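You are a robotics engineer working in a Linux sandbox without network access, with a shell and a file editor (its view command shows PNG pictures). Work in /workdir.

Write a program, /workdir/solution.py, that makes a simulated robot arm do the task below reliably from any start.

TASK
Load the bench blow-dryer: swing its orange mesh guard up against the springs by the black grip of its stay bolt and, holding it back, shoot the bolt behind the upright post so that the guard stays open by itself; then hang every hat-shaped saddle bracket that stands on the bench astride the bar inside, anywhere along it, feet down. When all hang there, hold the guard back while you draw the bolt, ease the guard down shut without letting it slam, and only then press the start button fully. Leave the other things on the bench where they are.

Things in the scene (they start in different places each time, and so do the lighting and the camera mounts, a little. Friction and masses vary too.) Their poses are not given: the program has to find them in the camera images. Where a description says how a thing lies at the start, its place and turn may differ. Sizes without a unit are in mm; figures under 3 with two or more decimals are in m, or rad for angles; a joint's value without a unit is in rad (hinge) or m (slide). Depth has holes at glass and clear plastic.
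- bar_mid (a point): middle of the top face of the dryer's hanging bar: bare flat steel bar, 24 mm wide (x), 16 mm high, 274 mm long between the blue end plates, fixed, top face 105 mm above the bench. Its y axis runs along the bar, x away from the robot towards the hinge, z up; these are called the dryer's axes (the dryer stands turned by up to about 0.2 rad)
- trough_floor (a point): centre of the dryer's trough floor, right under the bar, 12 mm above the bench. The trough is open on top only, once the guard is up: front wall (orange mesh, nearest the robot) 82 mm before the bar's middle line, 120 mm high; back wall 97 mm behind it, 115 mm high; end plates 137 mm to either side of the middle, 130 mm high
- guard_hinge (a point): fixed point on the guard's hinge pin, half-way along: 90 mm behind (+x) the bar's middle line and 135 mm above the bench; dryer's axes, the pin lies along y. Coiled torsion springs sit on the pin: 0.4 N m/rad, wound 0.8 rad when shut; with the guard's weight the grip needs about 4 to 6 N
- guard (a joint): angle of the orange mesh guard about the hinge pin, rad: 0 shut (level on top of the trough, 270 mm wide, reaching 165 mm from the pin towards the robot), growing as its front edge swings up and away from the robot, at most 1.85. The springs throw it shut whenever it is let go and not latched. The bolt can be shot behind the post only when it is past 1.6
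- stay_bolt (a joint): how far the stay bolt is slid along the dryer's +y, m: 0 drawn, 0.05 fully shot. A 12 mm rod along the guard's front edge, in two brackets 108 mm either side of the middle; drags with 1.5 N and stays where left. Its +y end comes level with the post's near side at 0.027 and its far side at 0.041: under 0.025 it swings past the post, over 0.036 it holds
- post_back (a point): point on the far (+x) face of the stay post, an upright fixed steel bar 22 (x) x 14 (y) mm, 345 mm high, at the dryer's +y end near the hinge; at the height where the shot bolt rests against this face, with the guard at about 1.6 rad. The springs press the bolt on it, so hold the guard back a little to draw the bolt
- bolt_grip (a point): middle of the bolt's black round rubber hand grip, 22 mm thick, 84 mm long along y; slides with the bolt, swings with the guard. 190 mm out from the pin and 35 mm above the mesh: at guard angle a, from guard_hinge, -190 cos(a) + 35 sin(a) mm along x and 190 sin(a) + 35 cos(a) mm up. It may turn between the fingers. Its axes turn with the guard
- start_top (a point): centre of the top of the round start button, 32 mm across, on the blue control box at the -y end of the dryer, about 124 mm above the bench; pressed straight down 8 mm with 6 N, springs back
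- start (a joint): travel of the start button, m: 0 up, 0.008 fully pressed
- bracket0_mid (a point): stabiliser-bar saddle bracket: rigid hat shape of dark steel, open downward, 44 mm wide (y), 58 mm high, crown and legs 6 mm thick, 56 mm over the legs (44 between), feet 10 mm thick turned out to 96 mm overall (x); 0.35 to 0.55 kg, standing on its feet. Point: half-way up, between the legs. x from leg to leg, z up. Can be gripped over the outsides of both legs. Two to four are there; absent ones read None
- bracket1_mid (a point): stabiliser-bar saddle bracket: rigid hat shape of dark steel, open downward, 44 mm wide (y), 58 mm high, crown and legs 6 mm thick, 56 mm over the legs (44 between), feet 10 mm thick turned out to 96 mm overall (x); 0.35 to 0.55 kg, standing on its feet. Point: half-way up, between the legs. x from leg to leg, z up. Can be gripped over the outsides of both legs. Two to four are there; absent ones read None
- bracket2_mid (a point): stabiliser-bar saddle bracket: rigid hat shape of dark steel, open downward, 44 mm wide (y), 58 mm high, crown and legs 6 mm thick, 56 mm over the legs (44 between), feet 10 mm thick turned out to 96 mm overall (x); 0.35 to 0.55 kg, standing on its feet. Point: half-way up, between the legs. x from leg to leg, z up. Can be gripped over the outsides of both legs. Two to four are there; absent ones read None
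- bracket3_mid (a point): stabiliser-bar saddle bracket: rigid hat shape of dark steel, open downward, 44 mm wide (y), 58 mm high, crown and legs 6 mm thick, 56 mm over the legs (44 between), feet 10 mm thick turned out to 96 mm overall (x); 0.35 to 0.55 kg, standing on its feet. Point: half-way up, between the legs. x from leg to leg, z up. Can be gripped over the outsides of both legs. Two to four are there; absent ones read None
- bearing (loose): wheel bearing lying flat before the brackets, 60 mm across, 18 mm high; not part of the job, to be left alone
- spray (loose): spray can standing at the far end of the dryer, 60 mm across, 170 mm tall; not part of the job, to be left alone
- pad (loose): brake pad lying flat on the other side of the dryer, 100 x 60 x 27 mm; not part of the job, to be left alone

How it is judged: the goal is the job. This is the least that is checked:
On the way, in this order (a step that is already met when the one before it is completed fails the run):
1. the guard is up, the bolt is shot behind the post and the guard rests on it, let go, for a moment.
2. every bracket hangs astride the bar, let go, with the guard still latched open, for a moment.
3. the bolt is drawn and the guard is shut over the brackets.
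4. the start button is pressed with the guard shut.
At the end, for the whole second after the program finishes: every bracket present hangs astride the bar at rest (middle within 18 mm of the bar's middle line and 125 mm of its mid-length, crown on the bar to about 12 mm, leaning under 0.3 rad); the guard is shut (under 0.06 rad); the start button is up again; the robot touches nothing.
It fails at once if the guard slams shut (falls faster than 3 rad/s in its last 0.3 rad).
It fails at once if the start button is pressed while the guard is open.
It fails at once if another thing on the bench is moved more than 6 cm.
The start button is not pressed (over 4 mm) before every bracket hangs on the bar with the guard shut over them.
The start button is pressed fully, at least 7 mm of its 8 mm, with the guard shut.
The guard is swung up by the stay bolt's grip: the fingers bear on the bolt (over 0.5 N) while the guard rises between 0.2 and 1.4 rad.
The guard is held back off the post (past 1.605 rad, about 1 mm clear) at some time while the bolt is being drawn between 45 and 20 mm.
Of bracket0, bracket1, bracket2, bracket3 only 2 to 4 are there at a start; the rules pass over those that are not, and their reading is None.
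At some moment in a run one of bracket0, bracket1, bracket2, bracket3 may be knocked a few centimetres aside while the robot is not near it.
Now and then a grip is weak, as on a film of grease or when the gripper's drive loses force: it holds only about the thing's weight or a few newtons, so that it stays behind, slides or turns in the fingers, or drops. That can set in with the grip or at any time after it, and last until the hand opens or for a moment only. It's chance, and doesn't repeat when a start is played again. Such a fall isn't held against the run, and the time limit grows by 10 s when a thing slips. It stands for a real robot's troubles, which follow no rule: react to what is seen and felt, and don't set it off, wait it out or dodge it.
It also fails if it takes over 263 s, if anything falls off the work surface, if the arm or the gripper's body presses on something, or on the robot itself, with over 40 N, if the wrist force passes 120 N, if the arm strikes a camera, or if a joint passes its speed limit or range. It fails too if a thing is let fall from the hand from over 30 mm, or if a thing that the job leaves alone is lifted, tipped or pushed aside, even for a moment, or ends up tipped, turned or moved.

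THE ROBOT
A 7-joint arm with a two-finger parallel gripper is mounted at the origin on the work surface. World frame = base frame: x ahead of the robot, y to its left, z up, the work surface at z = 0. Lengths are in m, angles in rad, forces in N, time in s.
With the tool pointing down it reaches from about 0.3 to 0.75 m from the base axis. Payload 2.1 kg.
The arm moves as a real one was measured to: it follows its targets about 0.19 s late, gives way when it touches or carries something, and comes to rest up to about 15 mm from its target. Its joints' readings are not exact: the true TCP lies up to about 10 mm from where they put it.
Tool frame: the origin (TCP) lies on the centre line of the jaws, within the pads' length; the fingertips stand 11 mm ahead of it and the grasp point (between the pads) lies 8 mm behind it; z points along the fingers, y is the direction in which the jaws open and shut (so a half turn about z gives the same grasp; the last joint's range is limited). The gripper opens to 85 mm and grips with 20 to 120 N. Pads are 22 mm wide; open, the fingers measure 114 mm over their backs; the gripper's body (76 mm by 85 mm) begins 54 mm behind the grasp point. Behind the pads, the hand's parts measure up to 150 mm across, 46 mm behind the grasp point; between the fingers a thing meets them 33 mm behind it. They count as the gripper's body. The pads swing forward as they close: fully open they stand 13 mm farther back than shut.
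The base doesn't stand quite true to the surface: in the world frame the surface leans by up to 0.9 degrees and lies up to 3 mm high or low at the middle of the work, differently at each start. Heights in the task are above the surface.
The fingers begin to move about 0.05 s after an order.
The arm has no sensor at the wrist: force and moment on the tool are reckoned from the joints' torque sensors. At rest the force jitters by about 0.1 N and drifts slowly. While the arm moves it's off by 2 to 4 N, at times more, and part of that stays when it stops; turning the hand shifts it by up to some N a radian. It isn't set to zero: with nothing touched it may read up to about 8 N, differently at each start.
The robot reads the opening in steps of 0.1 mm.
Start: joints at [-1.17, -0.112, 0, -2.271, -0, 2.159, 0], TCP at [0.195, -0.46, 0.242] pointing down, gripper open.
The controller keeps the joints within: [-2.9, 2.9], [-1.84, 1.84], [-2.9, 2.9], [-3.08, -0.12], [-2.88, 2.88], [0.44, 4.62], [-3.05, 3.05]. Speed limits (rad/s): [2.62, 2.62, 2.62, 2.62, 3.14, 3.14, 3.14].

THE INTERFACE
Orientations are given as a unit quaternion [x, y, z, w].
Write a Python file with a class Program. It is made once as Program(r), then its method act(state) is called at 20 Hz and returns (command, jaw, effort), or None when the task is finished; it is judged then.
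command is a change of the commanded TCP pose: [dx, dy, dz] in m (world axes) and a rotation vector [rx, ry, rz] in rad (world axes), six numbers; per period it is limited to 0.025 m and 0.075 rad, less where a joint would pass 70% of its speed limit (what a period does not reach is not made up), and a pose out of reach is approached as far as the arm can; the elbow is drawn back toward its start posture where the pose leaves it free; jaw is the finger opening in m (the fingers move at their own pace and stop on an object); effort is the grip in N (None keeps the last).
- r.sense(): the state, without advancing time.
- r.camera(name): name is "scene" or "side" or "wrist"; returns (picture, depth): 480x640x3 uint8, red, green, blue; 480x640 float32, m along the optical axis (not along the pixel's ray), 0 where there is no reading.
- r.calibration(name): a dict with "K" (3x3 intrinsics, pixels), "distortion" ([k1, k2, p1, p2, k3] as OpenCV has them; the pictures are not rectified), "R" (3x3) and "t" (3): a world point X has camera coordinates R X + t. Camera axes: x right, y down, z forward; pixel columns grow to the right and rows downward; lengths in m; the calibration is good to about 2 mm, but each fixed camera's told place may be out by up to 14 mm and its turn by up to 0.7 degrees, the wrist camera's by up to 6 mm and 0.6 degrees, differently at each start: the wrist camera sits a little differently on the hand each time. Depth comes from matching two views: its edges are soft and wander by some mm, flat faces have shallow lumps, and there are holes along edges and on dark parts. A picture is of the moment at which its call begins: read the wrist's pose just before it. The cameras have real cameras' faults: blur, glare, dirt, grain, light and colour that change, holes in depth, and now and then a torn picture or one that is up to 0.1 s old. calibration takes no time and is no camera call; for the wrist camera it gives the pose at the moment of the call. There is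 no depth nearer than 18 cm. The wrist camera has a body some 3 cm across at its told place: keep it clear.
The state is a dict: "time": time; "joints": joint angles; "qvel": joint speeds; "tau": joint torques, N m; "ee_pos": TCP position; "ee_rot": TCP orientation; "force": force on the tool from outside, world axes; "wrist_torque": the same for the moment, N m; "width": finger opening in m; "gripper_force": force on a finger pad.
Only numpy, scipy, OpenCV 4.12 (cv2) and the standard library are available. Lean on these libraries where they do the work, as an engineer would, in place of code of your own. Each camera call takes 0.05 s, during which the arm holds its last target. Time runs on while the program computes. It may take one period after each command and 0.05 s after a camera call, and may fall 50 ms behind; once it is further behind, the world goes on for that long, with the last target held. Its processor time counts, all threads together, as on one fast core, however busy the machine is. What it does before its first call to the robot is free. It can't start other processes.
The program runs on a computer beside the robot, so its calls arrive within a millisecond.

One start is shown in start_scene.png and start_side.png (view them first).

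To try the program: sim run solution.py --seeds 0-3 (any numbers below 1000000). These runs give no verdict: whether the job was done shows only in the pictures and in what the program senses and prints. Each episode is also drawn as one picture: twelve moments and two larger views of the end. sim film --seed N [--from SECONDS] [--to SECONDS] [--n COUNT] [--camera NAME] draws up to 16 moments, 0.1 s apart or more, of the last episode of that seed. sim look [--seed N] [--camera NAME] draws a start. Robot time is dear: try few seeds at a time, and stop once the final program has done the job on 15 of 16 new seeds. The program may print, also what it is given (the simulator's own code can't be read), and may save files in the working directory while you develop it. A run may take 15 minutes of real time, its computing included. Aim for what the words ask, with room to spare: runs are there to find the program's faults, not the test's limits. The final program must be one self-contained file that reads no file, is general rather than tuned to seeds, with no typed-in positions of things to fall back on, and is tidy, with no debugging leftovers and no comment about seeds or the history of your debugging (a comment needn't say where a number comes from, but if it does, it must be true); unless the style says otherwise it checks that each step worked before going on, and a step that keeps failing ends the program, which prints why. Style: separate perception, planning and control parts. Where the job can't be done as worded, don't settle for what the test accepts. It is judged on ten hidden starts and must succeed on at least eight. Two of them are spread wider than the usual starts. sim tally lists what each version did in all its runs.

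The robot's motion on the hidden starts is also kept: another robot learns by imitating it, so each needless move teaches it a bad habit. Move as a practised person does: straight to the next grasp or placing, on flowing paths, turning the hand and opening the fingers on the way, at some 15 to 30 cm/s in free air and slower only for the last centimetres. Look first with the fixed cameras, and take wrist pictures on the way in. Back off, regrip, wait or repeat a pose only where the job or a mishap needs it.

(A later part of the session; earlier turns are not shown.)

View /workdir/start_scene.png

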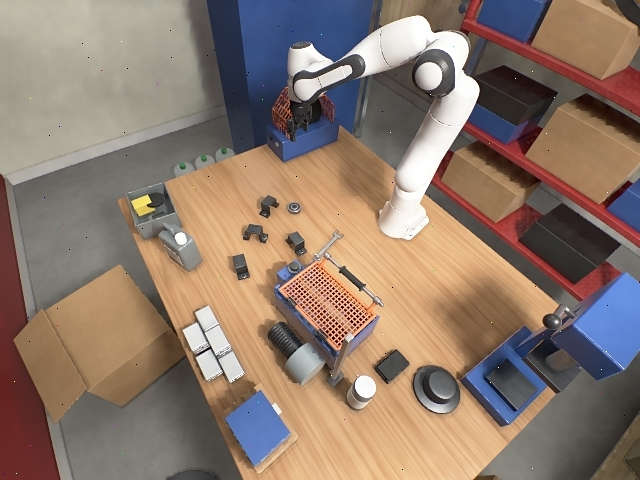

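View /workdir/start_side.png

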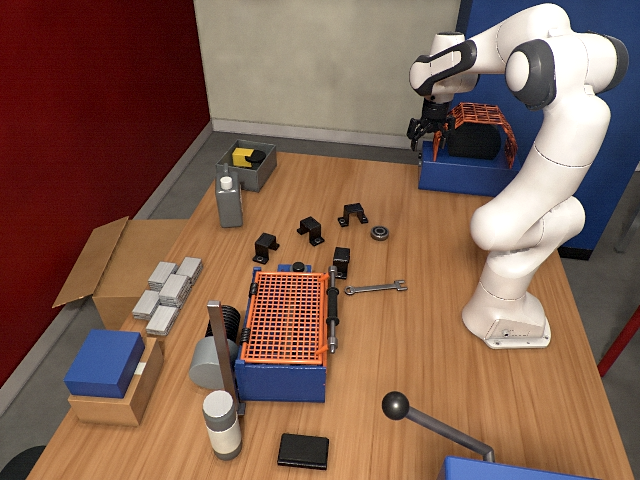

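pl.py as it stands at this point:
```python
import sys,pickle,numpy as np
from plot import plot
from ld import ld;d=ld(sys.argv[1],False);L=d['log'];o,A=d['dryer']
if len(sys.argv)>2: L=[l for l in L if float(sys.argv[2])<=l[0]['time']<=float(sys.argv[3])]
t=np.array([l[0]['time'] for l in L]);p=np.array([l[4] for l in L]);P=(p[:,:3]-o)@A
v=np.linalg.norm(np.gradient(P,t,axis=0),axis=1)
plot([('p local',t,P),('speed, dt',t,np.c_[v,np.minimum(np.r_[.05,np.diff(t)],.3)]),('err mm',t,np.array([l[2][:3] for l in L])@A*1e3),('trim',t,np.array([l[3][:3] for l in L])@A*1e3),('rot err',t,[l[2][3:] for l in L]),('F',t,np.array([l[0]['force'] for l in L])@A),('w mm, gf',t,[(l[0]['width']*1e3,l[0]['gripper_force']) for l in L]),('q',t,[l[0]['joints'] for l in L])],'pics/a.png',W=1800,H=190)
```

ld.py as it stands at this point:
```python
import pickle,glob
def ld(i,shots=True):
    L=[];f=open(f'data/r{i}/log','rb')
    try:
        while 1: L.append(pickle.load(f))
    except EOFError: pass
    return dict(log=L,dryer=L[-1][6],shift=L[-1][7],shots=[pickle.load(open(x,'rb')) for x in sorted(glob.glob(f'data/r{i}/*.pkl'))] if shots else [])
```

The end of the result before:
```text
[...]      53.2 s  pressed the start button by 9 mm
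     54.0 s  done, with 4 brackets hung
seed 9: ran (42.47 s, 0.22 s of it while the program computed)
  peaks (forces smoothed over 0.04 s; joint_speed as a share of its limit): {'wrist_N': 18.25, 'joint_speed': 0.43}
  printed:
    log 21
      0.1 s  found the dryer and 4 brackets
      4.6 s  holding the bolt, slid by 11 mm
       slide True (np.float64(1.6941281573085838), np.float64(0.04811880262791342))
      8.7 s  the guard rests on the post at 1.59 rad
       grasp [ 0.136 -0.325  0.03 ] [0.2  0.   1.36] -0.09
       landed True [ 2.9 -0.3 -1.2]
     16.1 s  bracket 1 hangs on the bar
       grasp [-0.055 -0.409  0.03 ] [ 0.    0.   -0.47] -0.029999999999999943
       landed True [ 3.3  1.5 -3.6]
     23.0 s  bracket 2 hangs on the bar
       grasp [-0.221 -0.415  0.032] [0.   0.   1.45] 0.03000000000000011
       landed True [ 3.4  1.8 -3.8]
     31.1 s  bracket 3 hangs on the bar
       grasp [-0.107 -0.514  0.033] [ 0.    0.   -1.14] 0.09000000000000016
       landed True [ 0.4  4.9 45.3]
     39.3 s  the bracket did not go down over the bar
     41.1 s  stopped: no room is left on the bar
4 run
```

```bash
cd /workdir; sim film --seed 0 --from 11.4 --to 16.3 --n 9 --camera wrist;sim film --seed 7 --from 11.6 --to 16.1 --n 9 --camera wrist; sim film --seed 9 --from 35 --to 41 --n 9 --camera wrist; python3 -c "
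import cv2,numpy as np
cv2.imwrite('pics/b.png',cv2.resize(np.hstack([cv2.imread('pics/'+f) for f in ('part_7_0.png','part_8_7.png')]),None,fx=.8,fy=.8))"; python3 pl.py 21 30 42; cp pics/a.png pics/c.png; python3 pl.py 22 9 20
```

View /workdir/pics/b.png

View /workdir/pics/part_9_9.png

View /workdir/pics/c.png

```text
picture: /workdir/pics/part_7_0.png
picture: /workdir/pics/part_8_7.png
picture: /workdir/pics/part_9_9.png
```

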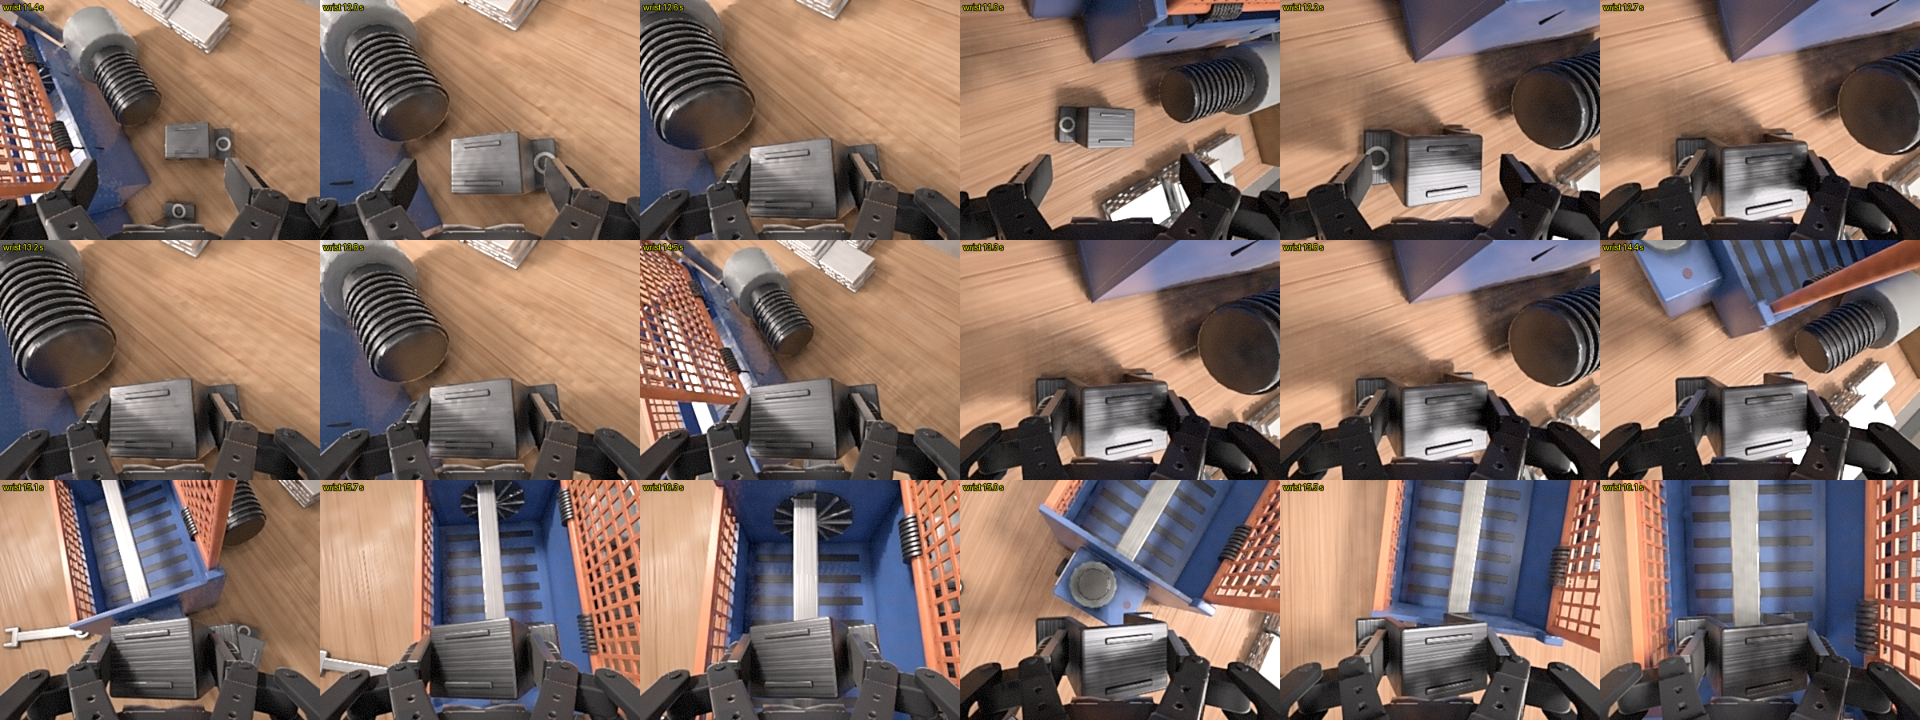

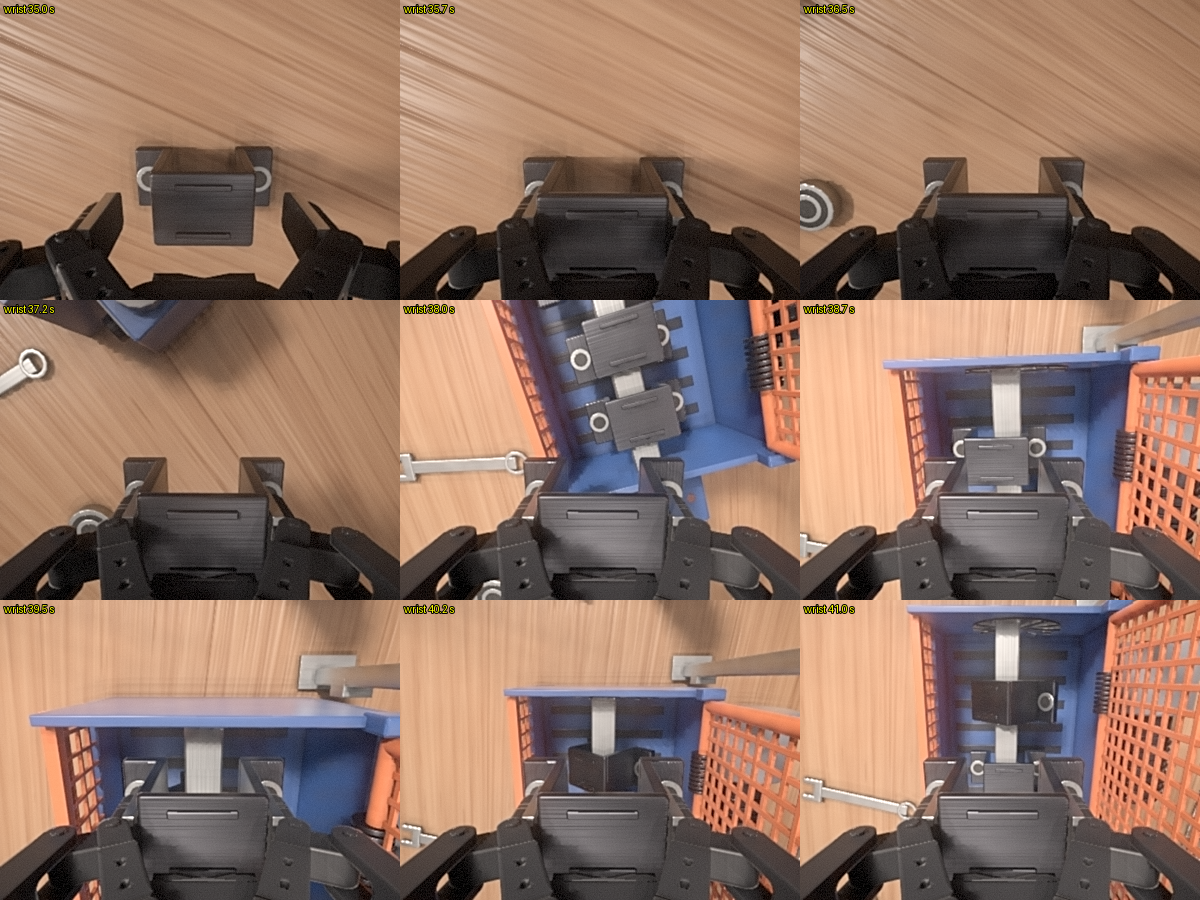

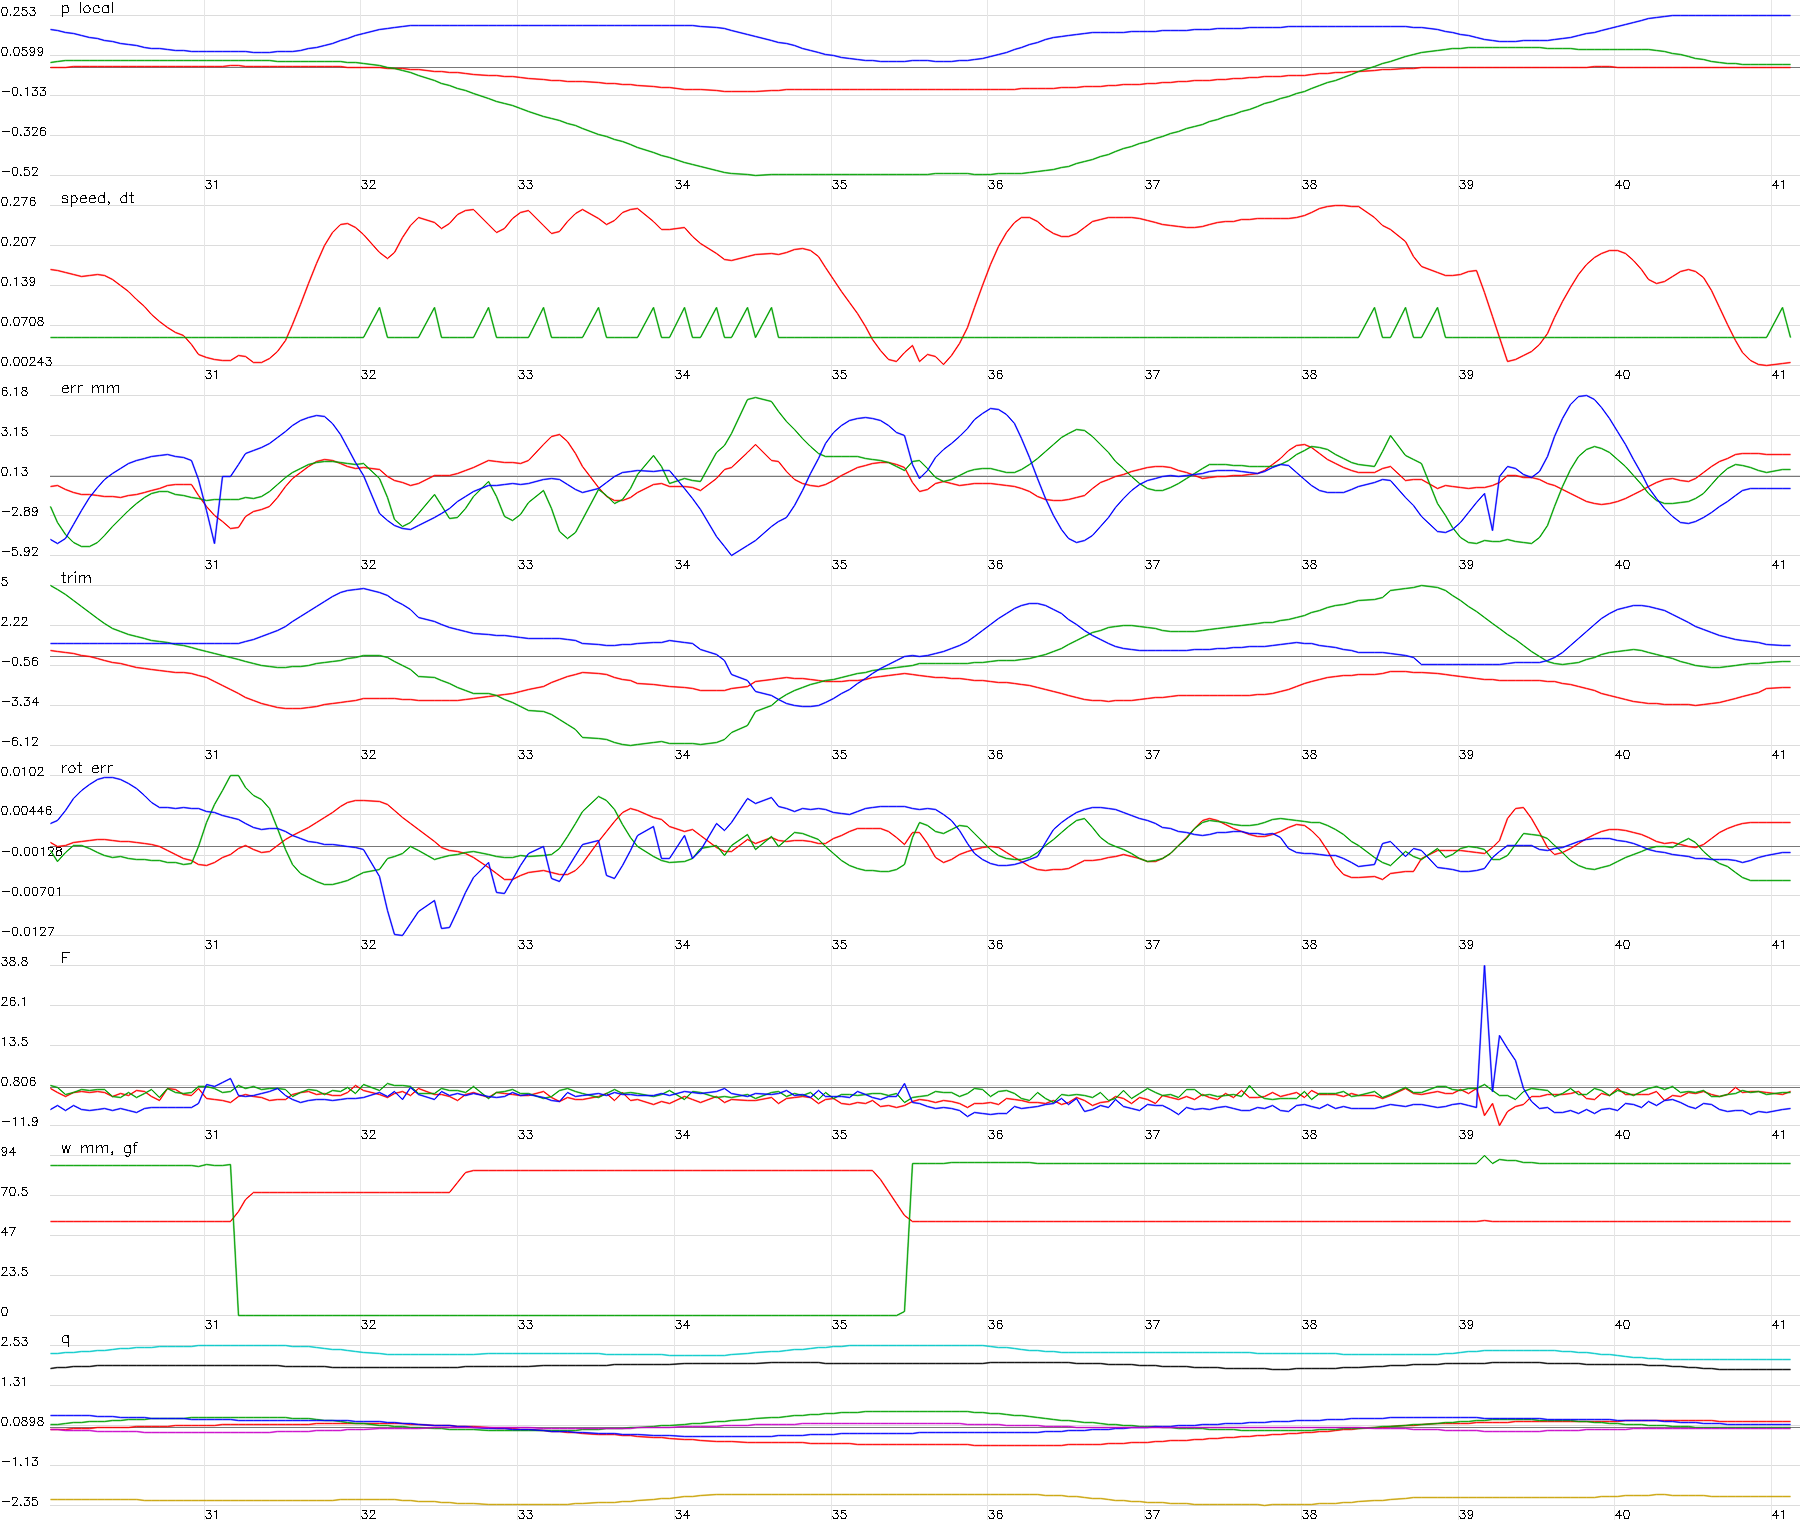

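```bash
cd /workdir; python3 rl.py 21 9 42 | grep -v 'bar None \[\] \[\]' | sed 's/bolt None//; s/array//g'| cut -c1-190; python3 - <<'E'
from ld import ld
from sol import *
d=ld(21,False);D=Frame(*d['dryer']);w=0;print(d['shift'])
for a,b in zip(d['log'],d['log'][1:]):
    if (a[0]['gripper_force']>40)!=(b[0]['gripper_force']>40): print(round(b[0]['time'],2),(D.local(b[4][:3])*1e3).round(),(D.local(b[1][:3])*1e3).round(),b[4][3:].round(2))
E
```

```text
9.57 [129.  33. 376.]  btn None bar [2.1 0.  5.3] [] []
9.92 [134. -40. 384.]  btn None bar [ 0.6  0.  -2.4] [] []
10.27 [ 134. -121.  361.]  btn [  -8. -196.  116.] bar [-2.2  0.  -7.6] [] []
10.62 [ 142. -188.  314.]  btn [ -12. -176.  123.] bar [ 0.3  0.  -1.4] [([ 137., -320.,   -0.,  132.])] []
10.82 [ 147. -223.  283.]  btn [ -13. -186.  118.] bar None [([ 141., -328.,   -5.,  138.])] []
11.02 [ 149. -260.  254.]  btn None bar None [([ 138., -324.,   -1.,  134.])] []
11.22 [ 151. -296.  222.]  btn None bar None [([ -50., -418.,   -6.,  -45.]), ([ 139., -330.,   -6.,  138.])] []
11.42 [ 149. -320.  181.]  btn None bar None [([ 138., -328.,   -7.,  134.])] []
11.57 [ 146. -327.  150.]  btn None bar None [([ 138., -326.,    0.,  136.])] []
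14.32 [  22. -204.  188.]  btn [ -22. -166.  126.] bar [-4.9  0.   1.9] [] []
14.52 [  -6. -178.  195.]  btn [ -21. -168.  125.] bar [-3.2  0.   1.1] [] []
14.72 [ -17. -139.  198.]  btn None bar [-1.1  0.  -1. ] [] []
14.92 [ -12. -101.  196.]  btn None bar [-0.8  0.  -1.2] [] []
15.12 [ -6. -85. 177.]  btn None bar [ 1.4  0.  -9.2] [] []
17.02 [ -2. -97. 169.]  btn None bar [-0.6  0.   6.2] [] [-0.094]
17.37 [ -13. -161.  202.]  btn [ -16. -193.  125.] bar [0.1 0.  2.6] [] [-0.108]
18.17 [ -49. -364.  199.]  btn None bar None [([ -59., -422.,   -2.,  -55.])] []
18.37 [ -56. -400.  180.]  btn None bar None [([ -54., -408.,    1.,  -46.])] []
18.52 [ -59. -413.  153.]  btn None bar None [([ -55., -413.,  -11.,  -47.])] []
21.42 [ -21. -143.  197.]  btn None bar None [] [-0.082]
21.62 [-14. -93. 201.]  btn None bar [ 0.1  0.  -0.2] [] [-0.078]
21.82 [ -5. -52. 195.]  btn None bar [ 0.2  0.  -1. ] [] []
23.92 [ -6. -39. 167.]  btn None bar None [] [-0.028]
24.27 [-33. -86. 203.]  btn None bar None [] [-0.086 -0.028]
24.62 [ -74. -159.  202.]  btn None bar None [] [-0.098 -0.034]
25.32 [-158. -301.  202.]  btn [ -31. -187.  124.] bar None [([-221., -428.,    1.,  149.])] []
25.52 [-182. -340.  201.]  btn None bar None [([-222., -418.,    1.,  147.])] []
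25.72 [-201. -376.  197.]  btn None bar None [([-221., -414.,    2.,  143.])] []
25.92 [-216. -406.  174.]  btn None bar None [([-221., -415.,    2.,  145.])] []
26.07 [-221. -415.  147.]  btn None bar None [([-221., -415.,    2.,  145.])] []
29.52 [-51. -71. 199.]  btn None bar None [] [-0.014]
29.72 [-29. -26. 199.]  btn None bar [ 8.3  0.  -0.6] [] [-0.008]
29.92 [ -9.  11. 193.]  btn None bar [ 6.8  0.  -4.4] [] []
32.02 [  0.  19. 165.]  btn None bar None [] [-0.012  0.028]
32.37 [-12. -39. 201.]  btn None bar None [] [-0.024  0.024]
32.72 [ -32. -126.  200.]  btn [ -12. -174.  123.] bar None [] [-0.092 -0.032]
34.17 [-109. -480.  199.]  btn None bar None [([-107., -513.,    2., -115.])] []
34.37 [-116. -512.  179.]  btn None bar None [([-108., -522.,   -6., -120.])] []
34.52 [-115. -520.  151.]  btn None bar None [([-106., -514.,    3., -114.])] []
38.37 [-19. -21. 199.]  btn None bar None [] [-0.012  0.058]
38.57 [-10.  29. 198.]  btn None bar None [] [0.058]
40.97 [ -2.  15. 251.]  btn None bar None [] [0.06]
41.12 [ -2.  14. 251.]  btn None bar None [] [0.06]
[-0.00311021 -0.00224721  0.00120742]
12.57 [ 136. -326.   30.] [ 136. -325.   29.] [ 0.2  -0.    1.36]
16.22 [  3. -88.  79.] [ -0. -88.  80.] [ 0.2  -0.01  0.11]
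19.52 [ -54. -411.   29.] [ -54. -409.   30.] [-0.   -0.   -0.47]
23.12 [  4. -29.  77.] [  0. -30.  78.] [ 0.   -0.01  0.11]
27.02 [-223. -417.   27.] [-221. -415.   31.] [0.   0.   1.45]
31.22 [ 7. 32. 75.] [ 3. 30. 76.] [-0.   -0.01  0.11]
35.52 [-105. -516.   31.] [-106. -514.   32.] [ 0.   -0.   -1.15]
```

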